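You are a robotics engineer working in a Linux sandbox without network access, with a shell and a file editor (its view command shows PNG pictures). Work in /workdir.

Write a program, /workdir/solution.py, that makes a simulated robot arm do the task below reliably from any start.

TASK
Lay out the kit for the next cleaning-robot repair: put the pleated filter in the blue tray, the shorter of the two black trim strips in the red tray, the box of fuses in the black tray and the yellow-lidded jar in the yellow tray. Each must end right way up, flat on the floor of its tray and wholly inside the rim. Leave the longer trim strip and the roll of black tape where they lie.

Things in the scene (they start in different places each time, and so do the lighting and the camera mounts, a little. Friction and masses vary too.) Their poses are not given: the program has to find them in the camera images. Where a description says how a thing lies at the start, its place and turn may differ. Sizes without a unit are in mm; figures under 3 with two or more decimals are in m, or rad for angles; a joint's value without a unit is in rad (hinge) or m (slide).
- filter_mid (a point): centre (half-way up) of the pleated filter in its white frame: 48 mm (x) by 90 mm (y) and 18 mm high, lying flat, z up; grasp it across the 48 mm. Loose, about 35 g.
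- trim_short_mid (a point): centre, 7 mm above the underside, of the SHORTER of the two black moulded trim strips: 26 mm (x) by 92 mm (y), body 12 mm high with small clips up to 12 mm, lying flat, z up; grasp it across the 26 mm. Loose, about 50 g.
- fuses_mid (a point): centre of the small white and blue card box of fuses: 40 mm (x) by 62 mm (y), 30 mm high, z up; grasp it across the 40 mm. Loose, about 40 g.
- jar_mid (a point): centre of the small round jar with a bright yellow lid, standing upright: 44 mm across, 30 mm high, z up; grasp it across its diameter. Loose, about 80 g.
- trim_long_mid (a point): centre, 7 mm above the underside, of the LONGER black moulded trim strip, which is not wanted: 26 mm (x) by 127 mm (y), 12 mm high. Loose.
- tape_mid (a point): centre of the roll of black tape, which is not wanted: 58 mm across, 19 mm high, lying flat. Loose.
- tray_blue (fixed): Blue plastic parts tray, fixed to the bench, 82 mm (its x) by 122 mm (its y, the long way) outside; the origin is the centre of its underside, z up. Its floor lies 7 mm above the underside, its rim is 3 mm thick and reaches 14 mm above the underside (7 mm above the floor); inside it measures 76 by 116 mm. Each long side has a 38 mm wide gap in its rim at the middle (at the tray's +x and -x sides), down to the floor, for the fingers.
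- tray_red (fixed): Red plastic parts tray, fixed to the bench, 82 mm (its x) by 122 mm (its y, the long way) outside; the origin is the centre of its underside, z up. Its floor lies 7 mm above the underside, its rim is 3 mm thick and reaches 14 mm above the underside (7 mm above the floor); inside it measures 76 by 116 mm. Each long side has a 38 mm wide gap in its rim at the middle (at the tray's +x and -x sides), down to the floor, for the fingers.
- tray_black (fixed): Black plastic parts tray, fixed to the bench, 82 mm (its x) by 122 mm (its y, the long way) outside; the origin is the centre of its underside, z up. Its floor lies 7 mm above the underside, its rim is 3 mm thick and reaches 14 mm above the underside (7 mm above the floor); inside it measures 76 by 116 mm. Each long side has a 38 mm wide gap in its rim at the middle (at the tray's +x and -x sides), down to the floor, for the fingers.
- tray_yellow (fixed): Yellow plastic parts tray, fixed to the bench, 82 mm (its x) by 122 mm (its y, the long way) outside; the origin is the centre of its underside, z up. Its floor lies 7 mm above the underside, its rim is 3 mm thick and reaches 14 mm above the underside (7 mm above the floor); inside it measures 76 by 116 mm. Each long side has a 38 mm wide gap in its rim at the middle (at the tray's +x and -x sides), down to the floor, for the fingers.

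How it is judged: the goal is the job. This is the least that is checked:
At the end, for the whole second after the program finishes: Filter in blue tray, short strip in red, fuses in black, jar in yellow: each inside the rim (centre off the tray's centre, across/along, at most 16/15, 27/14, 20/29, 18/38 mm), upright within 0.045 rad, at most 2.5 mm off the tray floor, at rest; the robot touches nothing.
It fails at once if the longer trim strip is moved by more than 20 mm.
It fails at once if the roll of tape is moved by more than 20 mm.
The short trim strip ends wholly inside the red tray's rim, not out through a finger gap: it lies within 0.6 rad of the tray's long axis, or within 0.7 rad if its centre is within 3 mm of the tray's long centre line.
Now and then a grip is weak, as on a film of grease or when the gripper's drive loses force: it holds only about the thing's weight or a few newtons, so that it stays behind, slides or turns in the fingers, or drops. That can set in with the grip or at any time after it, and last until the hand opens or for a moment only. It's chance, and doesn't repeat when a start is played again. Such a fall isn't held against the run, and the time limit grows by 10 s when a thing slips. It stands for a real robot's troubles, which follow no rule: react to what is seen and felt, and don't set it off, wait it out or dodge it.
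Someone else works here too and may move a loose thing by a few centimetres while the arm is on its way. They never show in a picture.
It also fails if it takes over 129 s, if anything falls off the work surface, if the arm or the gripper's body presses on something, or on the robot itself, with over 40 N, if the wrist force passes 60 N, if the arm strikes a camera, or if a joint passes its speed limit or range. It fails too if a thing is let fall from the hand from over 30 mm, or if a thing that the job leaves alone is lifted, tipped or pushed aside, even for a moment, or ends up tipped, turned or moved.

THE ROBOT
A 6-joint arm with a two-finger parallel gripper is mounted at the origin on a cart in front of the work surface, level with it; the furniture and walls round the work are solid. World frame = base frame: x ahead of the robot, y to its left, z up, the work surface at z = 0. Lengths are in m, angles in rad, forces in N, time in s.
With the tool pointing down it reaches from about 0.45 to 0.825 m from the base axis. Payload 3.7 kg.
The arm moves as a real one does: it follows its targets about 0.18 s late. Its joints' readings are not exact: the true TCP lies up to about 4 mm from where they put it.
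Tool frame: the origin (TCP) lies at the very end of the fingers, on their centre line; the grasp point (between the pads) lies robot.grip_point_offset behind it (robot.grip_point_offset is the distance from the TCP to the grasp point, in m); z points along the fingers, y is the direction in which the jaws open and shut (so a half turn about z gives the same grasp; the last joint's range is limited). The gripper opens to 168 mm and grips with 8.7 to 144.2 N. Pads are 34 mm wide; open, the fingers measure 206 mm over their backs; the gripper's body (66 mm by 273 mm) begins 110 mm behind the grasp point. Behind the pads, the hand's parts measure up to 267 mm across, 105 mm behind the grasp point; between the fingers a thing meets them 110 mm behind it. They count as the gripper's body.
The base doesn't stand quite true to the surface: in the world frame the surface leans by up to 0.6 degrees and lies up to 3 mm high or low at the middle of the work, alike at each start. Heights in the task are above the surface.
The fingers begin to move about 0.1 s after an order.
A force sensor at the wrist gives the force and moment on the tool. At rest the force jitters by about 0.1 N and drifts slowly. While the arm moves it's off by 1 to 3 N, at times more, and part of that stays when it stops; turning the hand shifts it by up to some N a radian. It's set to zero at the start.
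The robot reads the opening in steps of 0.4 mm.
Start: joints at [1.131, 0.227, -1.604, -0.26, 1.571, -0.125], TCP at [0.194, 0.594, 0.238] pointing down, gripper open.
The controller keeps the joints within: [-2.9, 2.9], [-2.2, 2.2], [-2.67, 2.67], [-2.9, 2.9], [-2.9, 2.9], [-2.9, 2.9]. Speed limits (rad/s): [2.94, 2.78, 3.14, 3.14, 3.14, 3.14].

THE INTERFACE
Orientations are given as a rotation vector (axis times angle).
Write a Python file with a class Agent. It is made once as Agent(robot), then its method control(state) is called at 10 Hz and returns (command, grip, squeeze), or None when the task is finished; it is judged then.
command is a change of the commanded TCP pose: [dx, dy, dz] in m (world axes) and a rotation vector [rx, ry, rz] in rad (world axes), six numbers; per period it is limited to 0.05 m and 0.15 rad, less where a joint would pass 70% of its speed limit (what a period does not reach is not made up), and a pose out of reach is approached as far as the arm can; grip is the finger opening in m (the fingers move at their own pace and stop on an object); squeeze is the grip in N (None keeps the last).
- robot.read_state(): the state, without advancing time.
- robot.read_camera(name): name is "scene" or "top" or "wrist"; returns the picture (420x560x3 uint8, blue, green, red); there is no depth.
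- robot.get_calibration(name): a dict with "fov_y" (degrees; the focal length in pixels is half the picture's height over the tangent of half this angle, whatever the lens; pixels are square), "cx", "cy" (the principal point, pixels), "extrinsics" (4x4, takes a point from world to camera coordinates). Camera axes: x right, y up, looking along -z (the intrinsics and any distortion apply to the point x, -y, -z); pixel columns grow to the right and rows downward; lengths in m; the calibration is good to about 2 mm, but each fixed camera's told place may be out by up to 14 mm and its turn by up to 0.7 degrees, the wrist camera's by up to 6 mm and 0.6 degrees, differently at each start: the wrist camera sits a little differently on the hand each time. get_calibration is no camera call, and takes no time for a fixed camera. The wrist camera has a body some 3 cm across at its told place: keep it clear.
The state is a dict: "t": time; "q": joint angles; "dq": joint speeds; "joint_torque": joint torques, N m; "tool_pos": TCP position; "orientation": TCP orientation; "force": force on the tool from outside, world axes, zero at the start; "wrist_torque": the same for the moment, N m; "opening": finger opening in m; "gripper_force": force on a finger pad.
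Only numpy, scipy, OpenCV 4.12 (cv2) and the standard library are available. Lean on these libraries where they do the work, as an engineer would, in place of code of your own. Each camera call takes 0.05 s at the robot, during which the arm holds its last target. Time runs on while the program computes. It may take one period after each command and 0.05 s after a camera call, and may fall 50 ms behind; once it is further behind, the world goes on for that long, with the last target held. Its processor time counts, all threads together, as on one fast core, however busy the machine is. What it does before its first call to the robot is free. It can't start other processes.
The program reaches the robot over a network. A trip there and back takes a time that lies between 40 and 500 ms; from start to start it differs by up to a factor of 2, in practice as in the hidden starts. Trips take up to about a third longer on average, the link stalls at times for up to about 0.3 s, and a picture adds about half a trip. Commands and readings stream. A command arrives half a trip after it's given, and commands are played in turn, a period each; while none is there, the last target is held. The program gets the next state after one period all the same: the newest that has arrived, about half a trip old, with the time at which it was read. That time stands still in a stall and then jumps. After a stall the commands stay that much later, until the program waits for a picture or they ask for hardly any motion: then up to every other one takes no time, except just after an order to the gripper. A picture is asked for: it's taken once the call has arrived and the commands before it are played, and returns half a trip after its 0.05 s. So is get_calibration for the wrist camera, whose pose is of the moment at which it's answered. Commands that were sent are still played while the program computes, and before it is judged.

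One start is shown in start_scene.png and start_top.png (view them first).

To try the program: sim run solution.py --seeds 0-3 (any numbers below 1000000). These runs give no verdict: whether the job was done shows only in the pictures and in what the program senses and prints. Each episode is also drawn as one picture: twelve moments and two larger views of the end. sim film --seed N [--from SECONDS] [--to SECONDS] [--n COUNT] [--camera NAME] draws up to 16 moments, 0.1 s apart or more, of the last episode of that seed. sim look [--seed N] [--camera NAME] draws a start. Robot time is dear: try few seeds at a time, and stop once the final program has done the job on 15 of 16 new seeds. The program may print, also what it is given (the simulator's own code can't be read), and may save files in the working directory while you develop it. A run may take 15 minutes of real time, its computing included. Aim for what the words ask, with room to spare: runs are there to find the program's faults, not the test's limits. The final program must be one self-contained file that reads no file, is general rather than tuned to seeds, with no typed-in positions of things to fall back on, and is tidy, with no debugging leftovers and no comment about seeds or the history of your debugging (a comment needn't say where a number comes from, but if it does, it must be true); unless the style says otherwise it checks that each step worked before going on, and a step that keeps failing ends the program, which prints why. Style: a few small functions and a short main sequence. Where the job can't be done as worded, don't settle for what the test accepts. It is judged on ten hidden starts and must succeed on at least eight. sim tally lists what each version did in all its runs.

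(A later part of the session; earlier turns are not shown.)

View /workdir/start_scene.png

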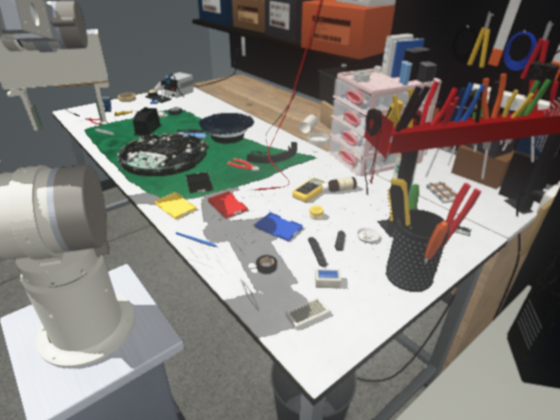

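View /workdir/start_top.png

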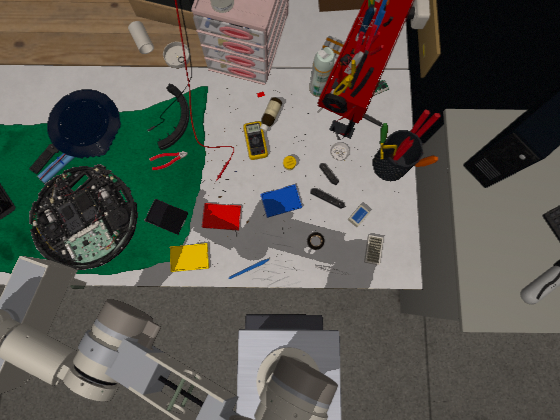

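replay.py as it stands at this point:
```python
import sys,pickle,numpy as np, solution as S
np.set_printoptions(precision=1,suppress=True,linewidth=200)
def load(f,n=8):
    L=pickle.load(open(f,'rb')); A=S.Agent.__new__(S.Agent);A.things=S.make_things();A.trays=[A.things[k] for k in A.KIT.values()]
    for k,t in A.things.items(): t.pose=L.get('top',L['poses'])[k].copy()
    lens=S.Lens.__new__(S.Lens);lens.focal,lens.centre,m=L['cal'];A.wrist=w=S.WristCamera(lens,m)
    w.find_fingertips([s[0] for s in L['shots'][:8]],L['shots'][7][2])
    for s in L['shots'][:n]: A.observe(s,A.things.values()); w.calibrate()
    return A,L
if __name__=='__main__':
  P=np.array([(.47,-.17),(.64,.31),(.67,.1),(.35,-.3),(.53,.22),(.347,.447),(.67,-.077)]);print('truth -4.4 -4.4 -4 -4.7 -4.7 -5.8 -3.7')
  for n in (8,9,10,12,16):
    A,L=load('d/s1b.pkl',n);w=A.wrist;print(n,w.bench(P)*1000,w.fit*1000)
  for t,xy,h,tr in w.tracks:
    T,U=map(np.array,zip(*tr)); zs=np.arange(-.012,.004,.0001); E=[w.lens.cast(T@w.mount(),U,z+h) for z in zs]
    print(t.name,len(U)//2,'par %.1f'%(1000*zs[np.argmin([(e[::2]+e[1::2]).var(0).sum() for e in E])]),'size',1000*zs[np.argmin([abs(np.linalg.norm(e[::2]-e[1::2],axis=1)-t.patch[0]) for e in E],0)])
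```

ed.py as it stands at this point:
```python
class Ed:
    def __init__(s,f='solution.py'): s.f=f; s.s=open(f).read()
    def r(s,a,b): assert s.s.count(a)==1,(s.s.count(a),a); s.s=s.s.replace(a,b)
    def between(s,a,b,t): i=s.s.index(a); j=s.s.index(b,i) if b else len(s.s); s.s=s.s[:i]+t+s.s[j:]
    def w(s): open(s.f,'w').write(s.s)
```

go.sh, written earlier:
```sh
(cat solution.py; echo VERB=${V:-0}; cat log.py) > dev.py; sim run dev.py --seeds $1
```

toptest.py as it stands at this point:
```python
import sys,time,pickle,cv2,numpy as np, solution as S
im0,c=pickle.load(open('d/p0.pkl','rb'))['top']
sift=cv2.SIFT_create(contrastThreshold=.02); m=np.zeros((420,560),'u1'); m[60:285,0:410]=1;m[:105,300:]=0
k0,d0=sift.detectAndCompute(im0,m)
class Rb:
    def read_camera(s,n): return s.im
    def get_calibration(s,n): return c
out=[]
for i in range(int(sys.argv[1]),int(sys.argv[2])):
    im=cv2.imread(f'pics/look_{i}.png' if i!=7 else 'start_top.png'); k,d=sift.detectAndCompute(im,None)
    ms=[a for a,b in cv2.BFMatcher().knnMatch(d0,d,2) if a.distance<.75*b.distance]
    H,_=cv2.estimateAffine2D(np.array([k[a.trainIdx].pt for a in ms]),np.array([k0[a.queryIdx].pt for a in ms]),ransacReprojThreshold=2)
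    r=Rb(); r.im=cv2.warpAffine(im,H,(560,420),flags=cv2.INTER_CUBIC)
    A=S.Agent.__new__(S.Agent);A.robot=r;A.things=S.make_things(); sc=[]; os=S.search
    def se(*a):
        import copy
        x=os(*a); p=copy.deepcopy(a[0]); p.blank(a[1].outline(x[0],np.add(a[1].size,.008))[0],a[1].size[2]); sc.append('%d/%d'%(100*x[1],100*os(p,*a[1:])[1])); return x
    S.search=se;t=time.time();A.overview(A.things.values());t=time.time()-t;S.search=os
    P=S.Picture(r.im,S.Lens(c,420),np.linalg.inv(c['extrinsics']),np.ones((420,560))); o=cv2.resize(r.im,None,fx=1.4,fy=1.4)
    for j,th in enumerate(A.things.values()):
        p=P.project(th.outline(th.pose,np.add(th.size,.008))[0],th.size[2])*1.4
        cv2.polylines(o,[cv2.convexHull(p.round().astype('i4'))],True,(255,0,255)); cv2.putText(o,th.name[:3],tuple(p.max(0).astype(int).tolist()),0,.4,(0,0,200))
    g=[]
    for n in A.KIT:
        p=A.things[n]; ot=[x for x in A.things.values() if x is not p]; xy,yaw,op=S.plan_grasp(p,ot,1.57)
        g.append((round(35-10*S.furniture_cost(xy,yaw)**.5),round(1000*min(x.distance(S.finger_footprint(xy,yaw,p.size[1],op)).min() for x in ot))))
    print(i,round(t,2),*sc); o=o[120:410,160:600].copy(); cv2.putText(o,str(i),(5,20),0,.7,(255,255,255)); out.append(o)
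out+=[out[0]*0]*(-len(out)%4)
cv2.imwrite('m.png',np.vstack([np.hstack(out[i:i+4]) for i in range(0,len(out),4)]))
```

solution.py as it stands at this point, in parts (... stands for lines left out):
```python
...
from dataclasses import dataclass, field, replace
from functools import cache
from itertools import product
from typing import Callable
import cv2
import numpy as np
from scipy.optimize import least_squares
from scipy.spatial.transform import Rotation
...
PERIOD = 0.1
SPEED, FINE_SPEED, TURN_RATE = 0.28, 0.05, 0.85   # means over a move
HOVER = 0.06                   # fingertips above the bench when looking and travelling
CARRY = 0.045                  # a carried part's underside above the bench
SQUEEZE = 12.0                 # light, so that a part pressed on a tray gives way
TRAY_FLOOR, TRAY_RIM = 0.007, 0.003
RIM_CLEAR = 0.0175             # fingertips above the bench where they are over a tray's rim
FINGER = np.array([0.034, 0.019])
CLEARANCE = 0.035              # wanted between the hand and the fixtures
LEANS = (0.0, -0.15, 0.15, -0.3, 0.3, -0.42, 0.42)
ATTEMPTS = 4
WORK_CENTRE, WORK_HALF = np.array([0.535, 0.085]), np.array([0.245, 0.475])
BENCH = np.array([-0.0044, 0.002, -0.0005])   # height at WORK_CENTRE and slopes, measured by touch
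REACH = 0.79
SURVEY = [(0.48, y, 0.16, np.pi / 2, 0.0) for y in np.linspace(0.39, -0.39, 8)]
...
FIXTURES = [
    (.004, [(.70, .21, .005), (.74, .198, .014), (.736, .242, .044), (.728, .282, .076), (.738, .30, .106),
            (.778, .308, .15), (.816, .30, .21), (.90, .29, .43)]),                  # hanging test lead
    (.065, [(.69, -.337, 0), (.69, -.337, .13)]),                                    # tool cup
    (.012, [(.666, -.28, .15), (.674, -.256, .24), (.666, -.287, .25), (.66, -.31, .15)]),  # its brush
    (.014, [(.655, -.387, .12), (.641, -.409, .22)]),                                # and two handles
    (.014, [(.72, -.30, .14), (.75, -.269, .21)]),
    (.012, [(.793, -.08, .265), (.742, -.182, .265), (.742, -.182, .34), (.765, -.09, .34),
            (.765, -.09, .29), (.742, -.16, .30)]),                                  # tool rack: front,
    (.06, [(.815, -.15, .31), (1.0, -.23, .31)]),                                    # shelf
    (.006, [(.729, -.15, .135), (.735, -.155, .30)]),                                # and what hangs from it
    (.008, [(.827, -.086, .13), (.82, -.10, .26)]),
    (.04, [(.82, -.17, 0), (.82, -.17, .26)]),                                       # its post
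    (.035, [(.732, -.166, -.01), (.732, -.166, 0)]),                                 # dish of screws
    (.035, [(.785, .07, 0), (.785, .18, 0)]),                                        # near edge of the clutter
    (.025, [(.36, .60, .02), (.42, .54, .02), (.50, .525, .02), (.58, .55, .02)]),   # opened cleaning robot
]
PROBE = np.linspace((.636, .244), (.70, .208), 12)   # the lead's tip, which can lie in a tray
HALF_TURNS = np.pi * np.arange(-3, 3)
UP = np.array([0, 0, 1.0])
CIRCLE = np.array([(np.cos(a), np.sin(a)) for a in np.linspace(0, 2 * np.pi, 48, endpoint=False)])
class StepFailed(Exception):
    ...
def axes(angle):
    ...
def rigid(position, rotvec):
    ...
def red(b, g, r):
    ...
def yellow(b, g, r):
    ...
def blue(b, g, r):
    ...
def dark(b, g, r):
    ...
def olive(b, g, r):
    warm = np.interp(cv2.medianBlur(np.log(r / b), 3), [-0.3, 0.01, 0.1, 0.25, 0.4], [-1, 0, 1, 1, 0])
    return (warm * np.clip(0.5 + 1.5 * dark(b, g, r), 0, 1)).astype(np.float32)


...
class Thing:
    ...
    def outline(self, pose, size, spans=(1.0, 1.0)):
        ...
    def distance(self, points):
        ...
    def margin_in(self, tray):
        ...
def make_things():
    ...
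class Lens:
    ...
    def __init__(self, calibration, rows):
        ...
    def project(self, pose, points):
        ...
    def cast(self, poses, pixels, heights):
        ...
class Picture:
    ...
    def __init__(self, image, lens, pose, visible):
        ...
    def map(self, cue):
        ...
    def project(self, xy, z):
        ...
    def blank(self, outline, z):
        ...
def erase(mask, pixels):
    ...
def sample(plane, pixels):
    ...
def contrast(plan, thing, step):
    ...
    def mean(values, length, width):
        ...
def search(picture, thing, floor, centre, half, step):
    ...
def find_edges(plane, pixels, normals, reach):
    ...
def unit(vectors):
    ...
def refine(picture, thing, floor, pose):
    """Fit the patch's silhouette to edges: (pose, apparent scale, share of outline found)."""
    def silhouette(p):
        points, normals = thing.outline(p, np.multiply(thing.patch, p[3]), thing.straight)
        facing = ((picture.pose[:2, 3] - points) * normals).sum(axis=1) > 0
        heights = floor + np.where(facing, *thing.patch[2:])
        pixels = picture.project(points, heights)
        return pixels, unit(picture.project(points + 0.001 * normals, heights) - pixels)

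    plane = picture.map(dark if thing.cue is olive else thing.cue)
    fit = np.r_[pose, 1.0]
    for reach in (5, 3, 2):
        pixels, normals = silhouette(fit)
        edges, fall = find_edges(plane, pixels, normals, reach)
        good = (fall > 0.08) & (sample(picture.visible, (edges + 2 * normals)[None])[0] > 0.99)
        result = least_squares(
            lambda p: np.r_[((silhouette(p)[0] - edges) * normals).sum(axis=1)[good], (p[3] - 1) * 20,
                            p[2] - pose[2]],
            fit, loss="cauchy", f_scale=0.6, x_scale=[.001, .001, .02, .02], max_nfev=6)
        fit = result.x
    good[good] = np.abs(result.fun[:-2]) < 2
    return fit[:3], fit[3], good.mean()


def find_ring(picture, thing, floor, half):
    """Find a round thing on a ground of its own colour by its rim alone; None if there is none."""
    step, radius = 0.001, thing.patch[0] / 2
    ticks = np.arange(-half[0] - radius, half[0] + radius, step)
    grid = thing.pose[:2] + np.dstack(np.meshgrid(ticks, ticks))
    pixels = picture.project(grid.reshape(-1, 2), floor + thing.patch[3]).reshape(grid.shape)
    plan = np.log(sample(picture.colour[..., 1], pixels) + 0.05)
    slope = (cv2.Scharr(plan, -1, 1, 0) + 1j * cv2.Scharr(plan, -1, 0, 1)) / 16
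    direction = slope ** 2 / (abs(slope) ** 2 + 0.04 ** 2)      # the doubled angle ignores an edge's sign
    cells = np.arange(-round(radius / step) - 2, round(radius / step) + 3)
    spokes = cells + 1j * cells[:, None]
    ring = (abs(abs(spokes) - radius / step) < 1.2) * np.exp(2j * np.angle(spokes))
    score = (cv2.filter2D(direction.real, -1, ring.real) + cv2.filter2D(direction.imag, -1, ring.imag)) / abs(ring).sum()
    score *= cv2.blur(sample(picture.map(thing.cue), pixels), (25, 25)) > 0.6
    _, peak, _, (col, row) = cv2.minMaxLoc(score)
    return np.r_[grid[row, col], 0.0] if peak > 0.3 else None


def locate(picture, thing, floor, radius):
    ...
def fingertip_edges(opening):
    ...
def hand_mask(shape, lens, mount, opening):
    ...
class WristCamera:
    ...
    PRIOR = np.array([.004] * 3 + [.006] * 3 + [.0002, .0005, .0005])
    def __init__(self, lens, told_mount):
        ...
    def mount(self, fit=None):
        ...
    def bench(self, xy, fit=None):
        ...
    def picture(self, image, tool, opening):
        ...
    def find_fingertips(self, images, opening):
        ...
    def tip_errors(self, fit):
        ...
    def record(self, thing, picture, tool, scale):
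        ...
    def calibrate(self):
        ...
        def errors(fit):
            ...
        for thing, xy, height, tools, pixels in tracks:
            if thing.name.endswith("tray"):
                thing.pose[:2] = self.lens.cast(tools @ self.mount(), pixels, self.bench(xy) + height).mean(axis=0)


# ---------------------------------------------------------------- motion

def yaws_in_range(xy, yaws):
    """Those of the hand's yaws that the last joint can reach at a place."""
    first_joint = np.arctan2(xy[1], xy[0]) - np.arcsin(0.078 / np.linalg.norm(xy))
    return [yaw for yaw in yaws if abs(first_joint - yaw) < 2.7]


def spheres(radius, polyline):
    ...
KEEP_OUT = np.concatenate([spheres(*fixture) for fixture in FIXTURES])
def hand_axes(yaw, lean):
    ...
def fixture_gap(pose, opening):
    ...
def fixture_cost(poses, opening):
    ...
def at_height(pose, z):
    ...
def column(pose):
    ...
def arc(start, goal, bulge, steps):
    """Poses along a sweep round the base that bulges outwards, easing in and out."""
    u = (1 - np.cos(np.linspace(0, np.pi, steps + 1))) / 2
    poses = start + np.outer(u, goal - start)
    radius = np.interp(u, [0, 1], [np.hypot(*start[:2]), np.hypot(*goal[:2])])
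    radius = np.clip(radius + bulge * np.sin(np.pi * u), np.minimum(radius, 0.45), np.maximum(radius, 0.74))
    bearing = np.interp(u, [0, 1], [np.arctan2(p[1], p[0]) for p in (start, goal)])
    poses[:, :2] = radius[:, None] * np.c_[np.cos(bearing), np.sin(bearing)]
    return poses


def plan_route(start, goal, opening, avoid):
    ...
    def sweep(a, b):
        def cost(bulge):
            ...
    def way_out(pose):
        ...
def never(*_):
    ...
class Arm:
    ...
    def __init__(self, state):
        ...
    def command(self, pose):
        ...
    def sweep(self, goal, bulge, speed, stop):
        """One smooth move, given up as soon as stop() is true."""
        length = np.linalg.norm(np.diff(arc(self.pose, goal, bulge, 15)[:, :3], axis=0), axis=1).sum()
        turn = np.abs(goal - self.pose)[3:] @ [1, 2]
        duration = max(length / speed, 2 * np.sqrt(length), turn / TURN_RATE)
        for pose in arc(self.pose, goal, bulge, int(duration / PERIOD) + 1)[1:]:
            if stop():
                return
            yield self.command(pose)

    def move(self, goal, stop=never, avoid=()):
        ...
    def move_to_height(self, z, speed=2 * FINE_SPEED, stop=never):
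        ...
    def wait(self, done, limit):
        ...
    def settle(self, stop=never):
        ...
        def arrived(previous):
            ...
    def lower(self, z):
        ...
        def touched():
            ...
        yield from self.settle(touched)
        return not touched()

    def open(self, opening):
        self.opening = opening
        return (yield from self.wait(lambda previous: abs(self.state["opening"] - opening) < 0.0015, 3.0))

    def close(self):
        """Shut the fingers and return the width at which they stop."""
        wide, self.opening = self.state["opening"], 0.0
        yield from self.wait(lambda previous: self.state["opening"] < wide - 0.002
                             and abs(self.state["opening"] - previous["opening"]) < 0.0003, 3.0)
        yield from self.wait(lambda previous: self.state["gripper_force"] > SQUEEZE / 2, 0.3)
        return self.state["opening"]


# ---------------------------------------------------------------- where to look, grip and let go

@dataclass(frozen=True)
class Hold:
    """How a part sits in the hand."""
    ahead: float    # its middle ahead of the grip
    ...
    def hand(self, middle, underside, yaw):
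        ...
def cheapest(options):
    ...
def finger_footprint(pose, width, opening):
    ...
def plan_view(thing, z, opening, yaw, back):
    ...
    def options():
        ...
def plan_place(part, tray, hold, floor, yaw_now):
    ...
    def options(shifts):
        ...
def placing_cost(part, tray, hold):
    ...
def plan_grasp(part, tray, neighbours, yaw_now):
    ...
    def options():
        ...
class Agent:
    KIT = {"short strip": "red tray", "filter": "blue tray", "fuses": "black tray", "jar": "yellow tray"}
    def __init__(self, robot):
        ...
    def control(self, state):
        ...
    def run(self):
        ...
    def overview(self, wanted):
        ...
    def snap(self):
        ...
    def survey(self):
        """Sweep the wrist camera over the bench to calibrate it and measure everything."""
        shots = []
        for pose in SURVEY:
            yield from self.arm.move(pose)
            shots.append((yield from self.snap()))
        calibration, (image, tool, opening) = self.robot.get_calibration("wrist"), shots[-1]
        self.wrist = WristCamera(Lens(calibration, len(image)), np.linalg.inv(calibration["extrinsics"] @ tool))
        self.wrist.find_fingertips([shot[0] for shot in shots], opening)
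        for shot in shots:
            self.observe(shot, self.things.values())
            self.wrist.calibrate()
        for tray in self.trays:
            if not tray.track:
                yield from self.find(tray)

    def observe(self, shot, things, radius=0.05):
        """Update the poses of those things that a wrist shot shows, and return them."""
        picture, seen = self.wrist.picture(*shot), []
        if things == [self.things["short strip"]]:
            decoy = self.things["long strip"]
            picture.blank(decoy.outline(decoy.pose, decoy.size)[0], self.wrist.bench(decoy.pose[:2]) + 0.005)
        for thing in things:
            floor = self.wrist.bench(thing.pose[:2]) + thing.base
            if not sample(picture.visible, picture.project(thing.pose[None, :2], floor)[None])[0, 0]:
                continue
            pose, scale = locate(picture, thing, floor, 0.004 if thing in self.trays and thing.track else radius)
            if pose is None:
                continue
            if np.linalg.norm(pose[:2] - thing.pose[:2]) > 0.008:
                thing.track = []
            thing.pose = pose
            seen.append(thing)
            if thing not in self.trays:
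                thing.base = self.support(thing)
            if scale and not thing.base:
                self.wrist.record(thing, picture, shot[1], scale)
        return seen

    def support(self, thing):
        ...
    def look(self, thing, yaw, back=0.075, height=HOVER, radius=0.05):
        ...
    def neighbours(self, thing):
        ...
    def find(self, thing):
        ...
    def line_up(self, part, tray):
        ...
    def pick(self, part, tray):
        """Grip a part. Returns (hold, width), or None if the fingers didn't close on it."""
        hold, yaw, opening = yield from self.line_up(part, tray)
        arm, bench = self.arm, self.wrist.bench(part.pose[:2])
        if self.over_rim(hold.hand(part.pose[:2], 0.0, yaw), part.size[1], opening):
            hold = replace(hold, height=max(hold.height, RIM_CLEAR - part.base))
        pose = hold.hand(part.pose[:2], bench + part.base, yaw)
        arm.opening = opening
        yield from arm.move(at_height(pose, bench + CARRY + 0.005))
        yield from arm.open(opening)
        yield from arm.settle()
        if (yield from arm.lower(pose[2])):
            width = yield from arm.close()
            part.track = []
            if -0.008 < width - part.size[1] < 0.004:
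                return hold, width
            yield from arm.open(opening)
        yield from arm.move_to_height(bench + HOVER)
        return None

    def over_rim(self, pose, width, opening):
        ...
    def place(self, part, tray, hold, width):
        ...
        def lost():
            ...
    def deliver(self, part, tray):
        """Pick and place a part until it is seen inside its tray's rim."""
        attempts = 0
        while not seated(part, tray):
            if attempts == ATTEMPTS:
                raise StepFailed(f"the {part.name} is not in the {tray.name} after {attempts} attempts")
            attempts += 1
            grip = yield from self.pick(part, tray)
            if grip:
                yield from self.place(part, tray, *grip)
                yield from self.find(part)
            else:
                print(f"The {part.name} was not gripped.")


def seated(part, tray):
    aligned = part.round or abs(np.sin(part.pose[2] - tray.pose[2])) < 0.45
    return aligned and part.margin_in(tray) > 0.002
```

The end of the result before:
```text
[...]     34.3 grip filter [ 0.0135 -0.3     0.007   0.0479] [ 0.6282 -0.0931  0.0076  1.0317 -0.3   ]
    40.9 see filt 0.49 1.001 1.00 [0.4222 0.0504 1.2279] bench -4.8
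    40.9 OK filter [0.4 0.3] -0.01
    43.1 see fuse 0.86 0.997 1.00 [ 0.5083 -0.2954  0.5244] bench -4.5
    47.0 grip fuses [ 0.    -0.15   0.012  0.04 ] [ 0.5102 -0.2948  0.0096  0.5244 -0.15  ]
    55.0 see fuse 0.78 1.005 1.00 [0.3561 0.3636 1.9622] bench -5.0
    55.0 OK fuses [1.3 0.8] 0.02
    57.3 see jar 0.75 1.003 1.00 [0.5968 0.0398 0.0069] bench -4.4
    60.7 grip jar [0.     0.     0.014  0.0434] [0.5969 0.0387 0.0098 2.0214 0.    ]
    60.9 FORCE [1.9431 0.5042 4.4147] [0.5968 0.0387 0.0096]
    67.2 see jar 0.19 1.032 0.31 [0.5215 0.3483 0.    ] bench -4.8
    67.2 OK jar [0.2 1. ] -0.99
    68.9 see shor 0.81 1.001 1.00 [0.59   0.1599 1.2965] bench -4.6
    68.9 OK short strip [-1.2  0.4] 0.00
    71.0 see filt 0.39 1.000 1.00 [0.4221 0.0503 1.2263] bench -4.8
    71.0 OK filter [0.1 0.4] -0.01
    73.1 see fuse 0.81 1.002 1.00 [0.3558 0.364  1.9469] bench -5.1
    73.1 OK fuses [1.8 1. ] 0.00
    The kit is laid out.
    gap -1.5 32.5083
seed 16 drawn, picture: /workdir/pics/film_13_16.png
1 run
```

```bash
cd /workdir; python3 - <<'E'
from replay import *
import cv2
np.set_printoptions(precision=4)
for f,a,b in (('53263',26.2,28.2),('53263',40.6,42),('53917',51.7,53.6)):
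  L=pickle.load(open(f'd/r{f}.pkl','rb'))
  for st,p,o in L['st']:
    if a<st['t']<b: print('%.2f'%st['t'],st['tool_pos'],st['force'].round(1),round(st['gripper_force'],1),round(st['opening'],4))
  print()
L=pickle.load(open(f'd/r53637.pkl','rb')); st=max(L['st'],key=lambda s:abs(s[0]['dq']).max())[0]; print(st['t'],st['dq'],st['tool_pos'],st['q'])
A,L=load('d/r53917.pkl');O=[]
for i in (5,6,10):
    P=A.wrist.picture(*L['shots'][i]); c=cv2.GaussianBlur(P.colour,(0,0),1); g=lambda x:cv2.cvtColor(np.clip(x,0,255).astype('u1'),8)
    O.append(np.hstack([L['ann'][i],g(128+600*np.log(c[...,2]/c[...,0])),g(128+100*P.map(S.olive))])[:300])
cv2.imwrite('m.png',np.vstack(O))
E
```

View /workdir/m.png

```text
26.27 [ 0.7144 -0.069   0.0053] [-0.1  0.  -0.9] 11.2 0.0206
26.38 [ 0.7144 -0.069   0.0052] [0.6 0.2 2. ] 11.6 0.0206
26.48 [ 0.7144 -0.069   0.0053] [0.2 0.  3.4] 5.1 0.0209
26.57 [ 0.7142 -0.069   0.0051] [ 0.8 -0.   3.2] 4.5 0.0213
26.68 [ 0.7141 -0.069   0.005 ] [0.8 0.1 3.6] 4.5 0.0213
26.78 [ 0.714  -0.069   0.0049] [0.7 0.1 3.6] 4.5 0.0213
26.88 [ 0.7139 -0.069   0.0049] [0.7 0.2 3.3] 4.5 0.0213
26.98 [ 0.7139 -0.069   0.0048] [0.7 0.2 3.7] 4.5 0.0213
27.07 [ 0.7132 -0.0689  0.0047] [1.2 0.4 1.9] 4.4 0.0213
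27.18 [ 0.7128 -0.0689  0.0077] [ 0.3 -0.2  2.1] 4.5 0.0194
27.27 [ 0.713  -0.0689  0.0129] [-0.1 -0.1  0.3] 0.0 0.0067
27.37 [ 0.7132 -0.0689  0.0195] [ 0.4 -0.2  0.2] 0.0 0.0011
27.48 [ 0.7136 -0.0689  0.0287] [ 0.7 -0.3  0. ] 0.0 0.0004
27.57 [ 0.714  -0.069   0.0352] [0.3 0.4 1. ] 0.0 0.0004
27.68 [ 0.7141 -0.069   0.0384] [0.2 0.6 1.2] 0.0 0.0004
27.78 [ 0.7134 -0.0689  0.038 ] [0.2 0.4 0.2] 0.0 0.0004
27.87 [ 0.7133 -0.0689  0.0378] [0.  0.9 0.3] 0.0 0.0004
27.96 [ 0.7132 -0.0689  0.0378] [0.1 1.  0.3] 0.0 0.0007
28.08 [ 0.7133 -0.0689  0.0379] [0.2 0.6 0.4] 0.0 0.015
28.18 [ 0.7135 -0.0689  0.038 ] [0.3 0.8 0.5] 0.0 0.0262

40.65 [ 0.7126 -0.0688  0.0055] [-0.  -0.5 -0. ] 10.0 0.0209
40.74 [ 0.7126 -0.0688  0.0054] [ 0.3  0.2 -0. ] 11.2 0.0206
40.85 [ 0.7126 -0.0688  0.0054] [0.2 0.1 0. ] 11.2 0.0206
40.93 [ 0.7126 -0.0688  0.0054] [0.1 0.3 0.2] 11.2 0.0206
41.05 [ 0.7126 -0.0688  0.0053] [-0.3  0.4 -0. ] 11.2 0.0206
41.14 [ 0.7126 -0.0688  0.0053] [ 0.1 -0.   1.1] 11.4 0.0206
41.25 [ 0.7125 -0.0688  0.0053] [0.4 0.2 2. ] 11.5 0.0206
41.35 [ 0.7123 -0.0688  0.0053] [ 0.1  0.4 -0.3] 11.2 0.0206
41.45 [ 0.7115 -0.0687  0.0066] [ 0.5  0.2 -1.7] 11.2 0.0206
41.55 [ 0.7116 -0.0687  0.0114] [-0.3  0.4 -0.9] 11.2 0.0206
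41.64 [ 0.7122 -0.0687  0.018 ] [-0.2  0.5 -1.5] 11.2 0.0206
41.75 [ 0.7126 -0.0688  0.0265] [0.2 0.5 0.5] 11.2 0.0206
41.85 [ 0.7126 -0.0688  0.0341] [-0.4  0.6 -0.2] 11.2 0.0206
41.94 [ 0.7124 -0.0688  0.04  ] [-0.8  0.6  0.2] 11.2 0.0206

51.77 [ 0.3727 -0.3554  0.0075] [0.5 0.  0.7] 12.0 0.04
51.88 [ 0.3727 -0.3554  0.0074] [ 0.1 -0.   0.2] 2.9 0.04
51.97 [ 0.3727 -0.3554  0.0074] [ 0.5 -0.   0.2] 2.6 0.04
52.08 [ 0.3727 -0.3554  0.0074] [ 0.3 -0.1  0.3] 2.6 0.04
52.17 [ 0.3727 -0.3554  0.0074] [ 0.3 -0.1  0.2] 2.6 0.04
52.27 [ 0.3726 -0.3553  0.0074] [ 0.5 -0.5  0.2] 2.6 0.04
52.38 [ 0.3721 -0.3547  0.0071] [ 0.6 -0.5 -0.6] 2.6 0.04
52.48 [ 0.3717 -0.3542  0.0088] [ 0.3 -0.4 -1.4] 2.6 0.04
52.57 [ 0.3718 -0.3543  0.0131] [-0.  -1.  -1.4] 2.6 0.04
52.67 [ 0.3723 -0.355   0.0207] [ 0.8 -0.3 -1.4] 2.6 0.04
52.77 [ 0.3728 -0.3556  0.0287] [-0.2 -0.   0.8] 0.0 0.0224
52.87 [ 0.373  -0.3558  0.0358] [0.6 0.3 0.4] 0.0 0.0037
52.97 [ 0.3731 -0.356   0.0427] [ 0.   0.1 -0.7] 0.0 0.0004
53.08 [ 0.3734 -0.3564  0.0471] [ 0.4 -0.4  1.3] 0.0 0.0004
53.17 [ 0.3729 -0.3558  0.0471] [ 0.2 -0.  -0.4] 0.0 0.0004
53.27 [ 0.3725 -0.3553  0.0466] [ 0.  -0.2  0.3] 0.0 0.0004
53.38 [ 0.3724 -0.3551  0.0465] [ 0.6 -0.2  0.5] 0.0 0.0004
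53.48 [ 0.3724 -0.3552  0.0465] [ 0.3 -0.2  0.4] 0.0 0.009
53.58 [ 0.3725 -0.3552  0.0466] [ 0.4 -0.3  0.5] 0.0 0.0236

31.7 [-0.8392 -0.1366 -0.1875 -0.0529  0.0007 -2.0487] [0.5005 0.0064 0.056 ] [-0.1437  0.2299 -2.298  -0.9585  1.5708  0.5832]
```

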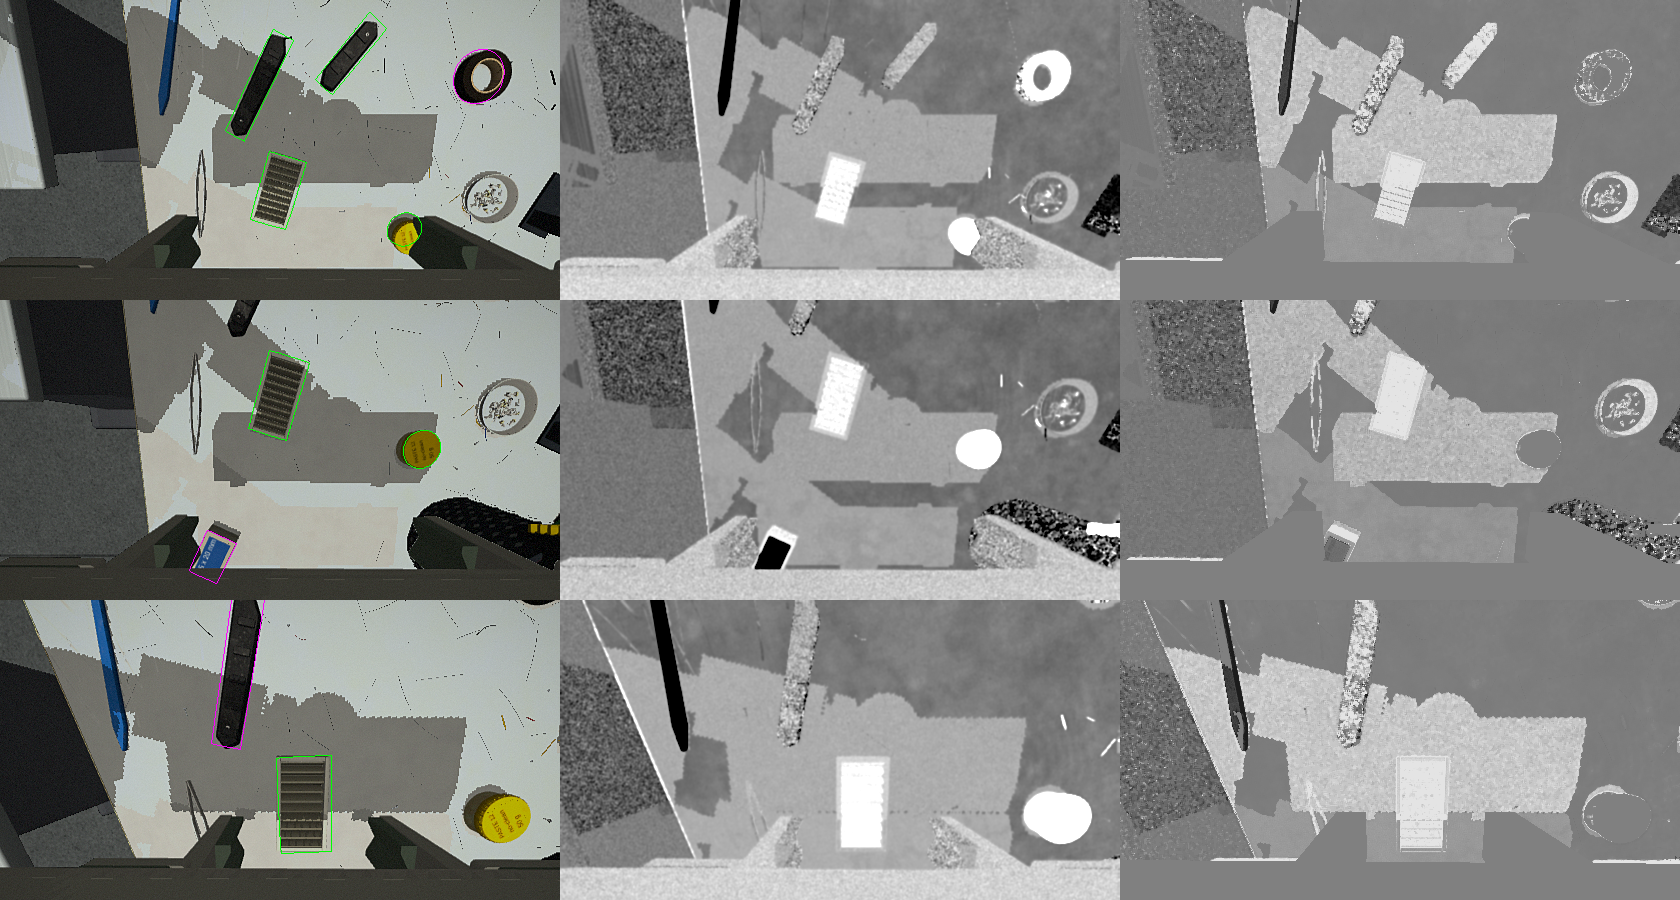

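```bash
cd /workdir; python3 - <<'E'
from ed import Ed
e=Ed()
e.r("[-0.3, 0.01, 0.1, 0.25, 0.4], [-1, 0, 1, 1, 0]","[-0.05, 0.26, 0.42], [-0.5, 2.6, 0]")
e.r("np.clip(0.5 + 1.5 * dark(b, g, r), 0, 1)","np.clip(0.7 + dark(b, g, r), 0, 1)")
e.r("return fit[:3], fit[3], good.mean()","return fit[:3], fit[3], min(good.mean(), 0.4 + good.reshape(4, -1).mean(axis=1).min())")
e.r('''"""Fit the patch's silhouette to edges: (pose, apparent scale, share of outline found)."""''','''"""Fit the patch's silhouette to edges: (pose, apparent scale, how well all four sides are found)."""''')
e.between("        picture, seen = self.wrist.picture(*shot), []","            floor = self.wrist.bench(thing",'''        whole, seen = self.wrist.picture(*shot), []
        for thing in things:
            picture = whole
            if thing.name == "short strip":     # part of the long strip must never pass for it
                picture, twin = self.wrist.picture(*shot), self.things["long strip"]
                picture.blank(twin.outline(twin.pose, twin.size)[0], 0.0)
'''.replace('''            if thing.name == "short strip":     # part of the long strip must never pass for it
                picture, twin = self.wrist.picture(*shot), self.things["long strip"]
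''','''            if thing.name == "short strip" and twin.track:     # the long strip must never pass for it
                picture = self.wrist.picture(*shot)
''').replace("whole, seen = self.wrist.picture(*shot), []",'whole, twin, seen = self.wrist.picture(*shot), self.things["long strip"], []'))
e.r("self.observe(shot, self.things.values())","self.observe(shot, self.things.values(), 0.065)")
e.r("        turn = np.abs(goal - self.pose)[3:] @ [1, 2]\n","        yaw, lean = (goal - self.pose)[3:]\n        turn = max(abs(yaw) + 2 * abs(lean), 0.75 * abs(yaw - bearing(goal) + bearing(self.pose)))\n")
e.r('''    bearing = np.interp(u, [0, 1], [np.arctan2(p[1], p[0]) for p in (start, goal)])
    poses[:, :2] = radius[:, None] * np.c_[np.cos(bearing), np.sin(bearing)]''','''    angle = np.interp(u, [0, 1], [bearing(start), bearing(goal)])
    poses[:, :2] = radius[:, None] * np.c_[np.cos(angle), np.sin(angle)]''')
e.r("np.arctan2(xy[1], xy[0]) - np.arcsin","bearing(xy) - np.arcsin")
e.r("def yaws_in_range","def bearing(point):\n    return np.arctan2(point[1], point[0])\n\n\ndef yaws_in_range")
e.between("    def close(self)","# ------",'''    def close(self):
        """Shut the fingers. Returns the width that they grip, or None if the grip isn't firm."""
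        wide, self.opening = self.state["opening"], 0.0
        yield from self.wait(lambda previous: self.state["opening"] < wide - 0.002
                             and abs(self.state["opening"] - previous["opening"]) < 0.0003, 3.0)
        firm = yield from self.wait(lambda previous: self.state["gripper_force"] > 0.6 * SQUEEZE, 0.6)
        return self.state["opening"] if firm else None


''')
e.r("if -0.008 < width - part.size[1] < 0.004:","if width and -0.008 < width - part.size[1] < 0.004:")
e.r("aligned = part.round or abs(","aligned = part.size[0] < tray.size[1] or abs(")
e.r("was not gripped.","was not gripped firmly.")
e.w()
E
cat > eval.py <<'E'
from replay import *
import glob,cv2
np.set_printoptions(precision=2)
ml=cv2.minMaxLoc; last=[0]
def m(*a): r=ml(*a); last[0]=r[1]; return r
cv2.minMaxLoc=m
for f in sys.argv[1:] or glob.glob('d/r*.pkl'):
    A,L=load(f); T=A.things; R={'filt':[],'intray':[],'ring':[]}; p0=T['filter'].pose
    for s in L['shots']:
        P=A.wrist.picture(*s)
        vis=lambda t,p:S.sample(P.visible,P.project(t.outline(p,t.size)[0],.015)[None]).mean()>.97
        for k,p,z in(('filt',p0,-.0044),('intray',T['blue tray'].pose,.0026)):
            t=T['filter'];t.pose=p
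            if vis(t,p):
                q,sc=S.search(P,t,z,p[:2],np.full(2,.05),.002); R[k].append('%.2f/%.2f'%(sc,S.refine(P,t,z,q)[2]))
        t=T['jar'];t.pose=T['yellow tray'].pose
        if vis(t,t.pose): S.find_ring(P,t,.0026,np.full(2,.05)); R['ring'].append('%.2f'%last[0])
    print(f,[len(t.track)//2 for t in T.values()],*[k+' '+' '.join(v) for k,v in R.items()],sep=' | ')
E
python3 eval.py; python3 toptest.py 1 32 | awk '{printf "%s:%s,%s ",$1,$6,$11}'
```

```text
d/r53637.pkl | [1, 1, 1, 2, 1, 2, 2, 2, 2, 0] | filt 1.13/1.00 1.03/1.00 1.10/0.98 | intray 0.02/0.40 1.25/0.94 1.23/1.00 | ring 0.29 0.69
d/r5.pkl | [2, 1, 2, 2, 2, 3, 1, 2, 1, 2] | filt 1.03/1.00 1.09/1.00 1.12/1.00 | intray 0.03/0.40 0.04/0.48 1.16/1.00 1.27/1.00 | ring 0.31 0.32 0.65
d/r53263.pkl | [1, 2, 1, 2, 1, 2, 1, 1, 3, 2] | filt 0.98/1.00 1.14/1.00 1.12/1.00 1.22/1.00 -0.00/0.00 | intray 0.03/0.31 0.03/0.33 0.03/0.27 0.03/0.31 1.33/1.00 1.31/1.00 1.28/1.00 1.05/1.00 | ring 0.38 0.30 0.27 0.66 0.56
d/r53917.pkl | [2, 2, 2, 2, 2, 1, 2, 3, 2, 1] | filt 1.21/1.00 1.03/1.00 1.19/1.00 | intray 0.04/0.38 0.12/0.48 1.92/1.00 2.03/0.98 | ring 0.31 0.32 0.29 0.69 0.71
d/r52518.pkl | [2, 2, 2, 1, 2, 2, 2, 3, 1, 2] | filt 0.66/1.00 0.62/1.00 0.83/1.00 | intray 0.02/0.40 0.01/0.12 0.54/1.00 1.01/0.96 0.43/1.00 | ring 0.38 0.36 0.26 0.32 0.71 0.62
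Traceback (most recent call last):
  File "/workdir/toptest.py", line 25, in <module>
    p=A.things[n]; ot=[x for x in A.things.values() if x is not p]; xy,yaw,op=S.plan_grasp(p,ot,1.57)
                                                                              ~~~~~~~~~~~~^^^^^^^^^^^
TypeError: plan_grasp() missing 1 required positional argument: 'yaw_now'
```

```bash
cd /workdir; python3 - <<'E'
from ed import Ed
e=Ed()
e.between("    score = (cv2.filter2D(direction.real","    score *=",'''    quarters = [ring * (np.angle(spokes) // (np.pi / 2) % 4 == i) for i in range(4)]
    support = [(cv2.filter2D(direction.real, -1, quarter.real) + cv2.filter2D(direction.imag, -1, quarter.imag))
               / abs(quarter).sum() for quarter in quarters]
    score = np.sort(support, axis=0)[:2].mean(axis=0)
''')
e.w()
t=Ed('toptest.py'); t.between("    for n in A.KIT","    print(i",""); t.w()
E
python3 eval.py | sed 's/.*ring//'; python3 toptest.py 1 32 | awk '{printf "%s:%s,%s ",$1,$6,$11}'
```

```text
 0.14 0.62
 0.09 0.13 0.61
 0.25 0.13 0.17 0.64 0.37
 0.15 0.12 0.19 0.64 0.66
 0.30 0.25 0.11 0.15 0.68 0.58
1:107/19,105/11 2:70/18,114/7 3:53/22,112/9 4:65/19,150/20 5:78/18,173/24 6:79/25,84/10 7:132/33,98/11 8:96/33,120/7 9:87/18,180/47 10:62/37,109/11 11:79/14,82/10 12:86/25,115/11 13:102/18,108/14 14:72/28,76/16 15:93/36,108/12 16:47/28,94/16 17:96/20,128/15 18:36/25,64/14 19:68/18,107/10 20:95/19,94/12 21:126/22,39/7 22:74/33,68/13 23:112/17,145/19 24:107/35,110/12 25:88/20,128/18 26:62/17,56/10 27:98/15,85/16 28:108/20,106/7 29:93/19,106/12 30:114/36,108/13 31:116/25,102/12
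```

```bash
cd /workdir; python3 - <<'E'
from ed import Ed
e=Ed()
e.r("if peak > 0.3 else","if peak > 0.42 else")
e.r("sign * round((extent / 2 + 0.0035) / step)","sign * int((extent / 2 + 0.003) / step + 1)")
e.w()
l=Ed('log.py')
l.r("if st['force'][2]>4 and not s.L['st'][-2][0]['force'][2]>4","if np.linalg.norm(st['force'])>9 and not np.linalg.norm(s.L['st'][-2][0]['force'])>9")
l.r("if first and len(things)==1: s.p(","if first and len(things)==1 and (VERB or not seen or s.L.get('slip')): s.p(")
l.r("yield from _A.place(s,part,tray,*g)","yield from _A.place(s,part,tray,*g); s.L['slip']=not seated(part,tray)\n        if s.L['slip']: s.p('dropped at',part.pose)")
l.w()
E
python3 toptest.py 1 32 | cut -d' ' -f1,6- | column -c 200; sh go.sh 6-11
```

```text
seed 6: ran (75.81 s, 3.81 s of it while the program computed)
  peaks (forces smoothed over 0.04 s; joint_speed as a share of its limit): {'wrist_N': 7.83, 'joint_speed': 0.54}
  printed:
    id 52860
    13.5 fit [-2.   1.7 -3.2  1.6 -1.2 -2.6 -0.  -0.  -0.1] tip 0.19 [2, 1, 1, 1, 2, 2, 1, 2, 2, 2]
    22.1 grip short strip [ 0.0138 -0.42    0.0045  0.0213] [ 0.6189 -0.1044  0.0066  0.4841 -0.42  ]
    29.8 OK short strip [-0.2  0.2] 0.00
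    36.0 grip filter [0.     0.     0.007  0.0479] [0.4393 0.0337 0.0025 2.5031 0.    ]
    42.6 OK filter [-2.4  8.6] 0.00
    47.9 grip fuses [0.    0.    0.012 0.04 ] [0.5388 0.0877 0.0079 1.7117 0.    ]
    55.1 OK fuses [0.3 0.9] 0.00
    61.3 grip jar [0.    0.    0.014 0.043] [ 0.5027 -0.1882  0.0098  1.236   0.    ]
    68.0 OK jar [1.2 0.7] -0.96
    70.1 OK short strip [0.2 0.6] 0.00
    71.8 OK filter [0.8 8.7] 0.00
    74.1 OK fuses [0.1 1.3] 0.00
    The kit is laid out.
    gap 16.5 23.225
seed 7: ran (81.04 s, 3.86 s of it while the program computed)
  peaks (forces smoothed over 0.04 s; joint_speed as a share of its limit): {'wrist_N': 8.47, 'joint_speed': 0.54}
  printed:
    id 53229
    14.1 fit [ 2.   0.1 -0.3  5.9  2.7 -5.8 -0.1  0.  -0. ] tip 0.13 [1, 2, 2, 2, 1, 3, 2, 2, 2, 3]
    21.3 grip short strip [0.     0.     0.0045 0.0217] [ 0.4727 -0.0695  0.0001  2.2071  0.    ]
    28.1 OK short strip [-1.  -0.1] 0.01
    36.3 grip filter [ 0.     -0.3     0.007   0.0479] [ 0.6039 -0.1327  0.0078 -1.1161 -0.3   ]
    44.5 OK filter [-0.2  0.9] -0.11
    51.1 grip fuses [0.    0.    0.012 0.04 ] [ 0.4275 -0.1292  0.0076 -0.5458  0.    ]
    51.3 FORCE [-0.2124 -1.7734  9.0589] [ 0.4275 -0.1292  0.0076]
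    58.1 OK fuses [ 0.4 -0.5] -0.01
    65.0 grip jar [0.     0.     0.014  0.0434] [ 0.3595 -0.3616  0.0094 -1.9056  0.    ]
    73.2 OK jar [ 1.6 -1.5] -0.96
    75.3 OK short strip [-1.3 -0.3] -0.03
    77.4 OK filter [-0.6 -0.4] -0.11
    79.3 OK fuses [ 0.4 -0.7] 0.00
    The kit is laid out.
    gap
seed 8: ran (77.16 s, 3.7 s of it while the program computed)
  peaks (forces smoothed over 0.04 s; joint_speed as a share of its limit): {'wrist_N': 7.63, 'joint_speed': 0.56}; upsets: ['filter was moved 16 mm at 7.7 s']
  printed:
    id 54062
    14.1 fit [ 2.   2.5  0.  -0.6  2.9  5.7 -0.   0.   0.1] tip 0.20 [1, 1, 1, 2, 2, 2, 2, 2, 3, 1]
    21.9 grip short strip [0.     0.     0.0045 0.0217] [ 0.5142 -0.15    0.0002  0.3989  0.    ]
    28.5 OK short strip [-0.2  0.5] 0.02
    34.7 grip filter [0.     0.     0.007  0.0479] [ 0.4698 -0.0181  0.0024  0.0392  0.    ]
    42.0 OK filter [-0.8 -0.8] 0.00
    49.0 grip fuses [0.    0.    0.012 0.04 ] [ 0.4729 -0.2635  0.0079  0.0558  0.    ]
    56.0 OK fuses [-0.5 -0.8] 0.01
    62.3 grip jar [0.     0.     0.014  0.0434] [ 0.6134 -0.0943  0.0097 -0.073   0.    ]
    69.4 OK jar [ 1.8 -0.8] -0.92
    71.6 OK short strip [ 0.  -0.9] 0.02
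    73.4 OK filter [ 0.1 -0.6] 0.00
    75.5 OK fuses [-0.5 -0.7] 0.00
    The kit is laid out.
    gap
seed 9: ran (88.13 s, 4.47 s of it while the program computed)
  peaks (forces smoothed over 0.04 s; joint_speed as a share of its limit): {'wrist_N': 5.7, 'joint_speed': 0.57}; upsets: ['filter was moved 22 mm at 16.6 s']
  printed:
    id 55283
    18.2 fit [-1.9  1.6 -0.7 -5.9  3.7  0.   0.  -0.   0.1] tip 0.16 [1, 2, 2, 1, 2, 3, 2, 2, 1, 1]
    25.3 grip short strip [0.     0.     0.0045 0.0217] [ 0.4094 -0.1608 -0.     -0.6621  0.    ]
    32.7 OK short strip [ 0.8 -0.6] -0.02
    The filter was not gripped firmly.
    46.3 grip filter [0.     0.     0.007  0.0479] [ 0.5962  0.0326  0.0031 -0.9785  0.    ]
    52.9 OK filter [ 0.1 -0.6] -0.00
    59.9 grip fuses [0.    0.    0.012 0.04 ] [ 0.4627 -0.0881  0.0076 -0.3507  0.    ]
    67.3 OK fuses [0.7 7.4] 0.00
    74.1 grip jar [0.    0.    0.014 0.043] [ 0.3878 -0.2577  0.0095 -1.1202  0.    ]
    80.8 OK jar [ 1.9 -0.5] -0.97
    82.6 OK short strip [1.5 0. ] -0.03
    84.6 OK filter [ 0.3 -0.3] -0.00
    86.5 OK fuses [0.4 7.2] 0.00
    The kit is laid out.
    gap 23.8 65.5417
seed 10: ran (84.35 s, 4.04 s of it while the program computed)
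  peaks (forces smoothed over 0.04 s; joint_speed as a share of its limit): {'wrist_N': 3.39, 'joint_speed': 0.57}
  printed:
    id 52949
    15.1 fit [ 3.   3.   4.6 -0.3 -4.3 -5.  -0.1 -0.   0.1] tip 0.10 [2, 1, 2, 2, 3, 2, 2, 2, 2, 3]
    23.8 grip short strip [ 0.     -0.3     0.0045  0.0206] [ 0.6434 -0.137   0.0043 -0.2256 -0.3   ]
    31.6 OK short strip [0.  0.1] -0.06
    38.5 grip filter [ 0.     -0.42    0.007   0.0479] [ 0.6177 -0.0245  0.0093 -2.125  -0.42  ]
    47.4 OK filter [1.7 0. ] -0.01
    55.6 grip fuses [ 0.    -0.3    0.012  0.04 ] [ 0.4716 -0.3225  0.0123  1.1744 -0.3   ]
    63.6 OK fuses [1.2 0.8] -0.11
    70.0 grip jar [0.     0.     0.014  0.0438] [ 0.5048 -0.1327  0.0096  1.4978  0.    ]
    76.6 OK jar [-0.  0.] -0.99
    78.5 OK short strip [0.6 1.7] -0.06
    80.6 OK filter [1.8 1.2] -0.00
    82.5 OK fuses [0.8 0.6] -0.11
    The kit is laid out.
    gap 26.7 51.5583
seed 11: ran (85.24 s, 3.95 s of it while the program computed)
  peaks (forces smoothed over 0.04 s; joint_speed as a share of its limit): {'wrist_N': 5.49, 'joint_speed': 0.52}
  printed:
    id 54081
    14.1 fit [-0.4  4.1  4.2  2.1 10.1  3.7 -0.  -0.   0.1] tip 0.16 [1, 2, 2, 2, 3, 2, 2, 2, 2, 2]
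    21.7 grip short strip [0.     0.     0.0045 0.0217] [ 0.4746 -0.0507 -0.0001  0.3905  0.    ]
    28.3 OK short strip [-0.6  0.2] 0.01
    36.0 grip filter [0.     0.     0.007  0.0479] [ 0.3758 -0.2868  0.0023 -1.0809  0.    ]
    44.7 OK filter [ 0.8 -0.6] -0.00
    The fuses was not gripped firmly.
    56.5 grip fuses [0.    0.    0.012 0.04 ] [ 0.5957  0.0432  0.0078 -1.6451  0.    ]
    63.2 OK fuses [ 0.1 -0.3] -0.00
    70.4 grip jar [0.    0.    0.014 0.043] [ 0.5512 -0.2371  0.0098 -3.2146  0.    ]
    77.4 OK jar [ 2.1 -0.8] -0.99
    79.3 OK short strip [-1.3 -1.1] 0.01
    81.8 OK filter [ 1.5 -0. ] -0.01
    83.6 OK fuses [ 0.5 -0.3] 0.00
    The kit is laid out.
    gap
seed 6 drawn, picture: /workdir/pics/film_19_6.png
seed 7 drawn, picture: /workdir/pics/film_19_7.png
seed 8 drawn, picture: /workdir/pics/film_19_8.png
seed 9 drawn, picture: /workdir/pics/film_19_9.png
seed 10 drawn, picture: /workdir/pics/film_19_10.png
seed 11 drawn, picture: /workdir/pics/film_19_11.png
6 run
bash: column: command not found
```

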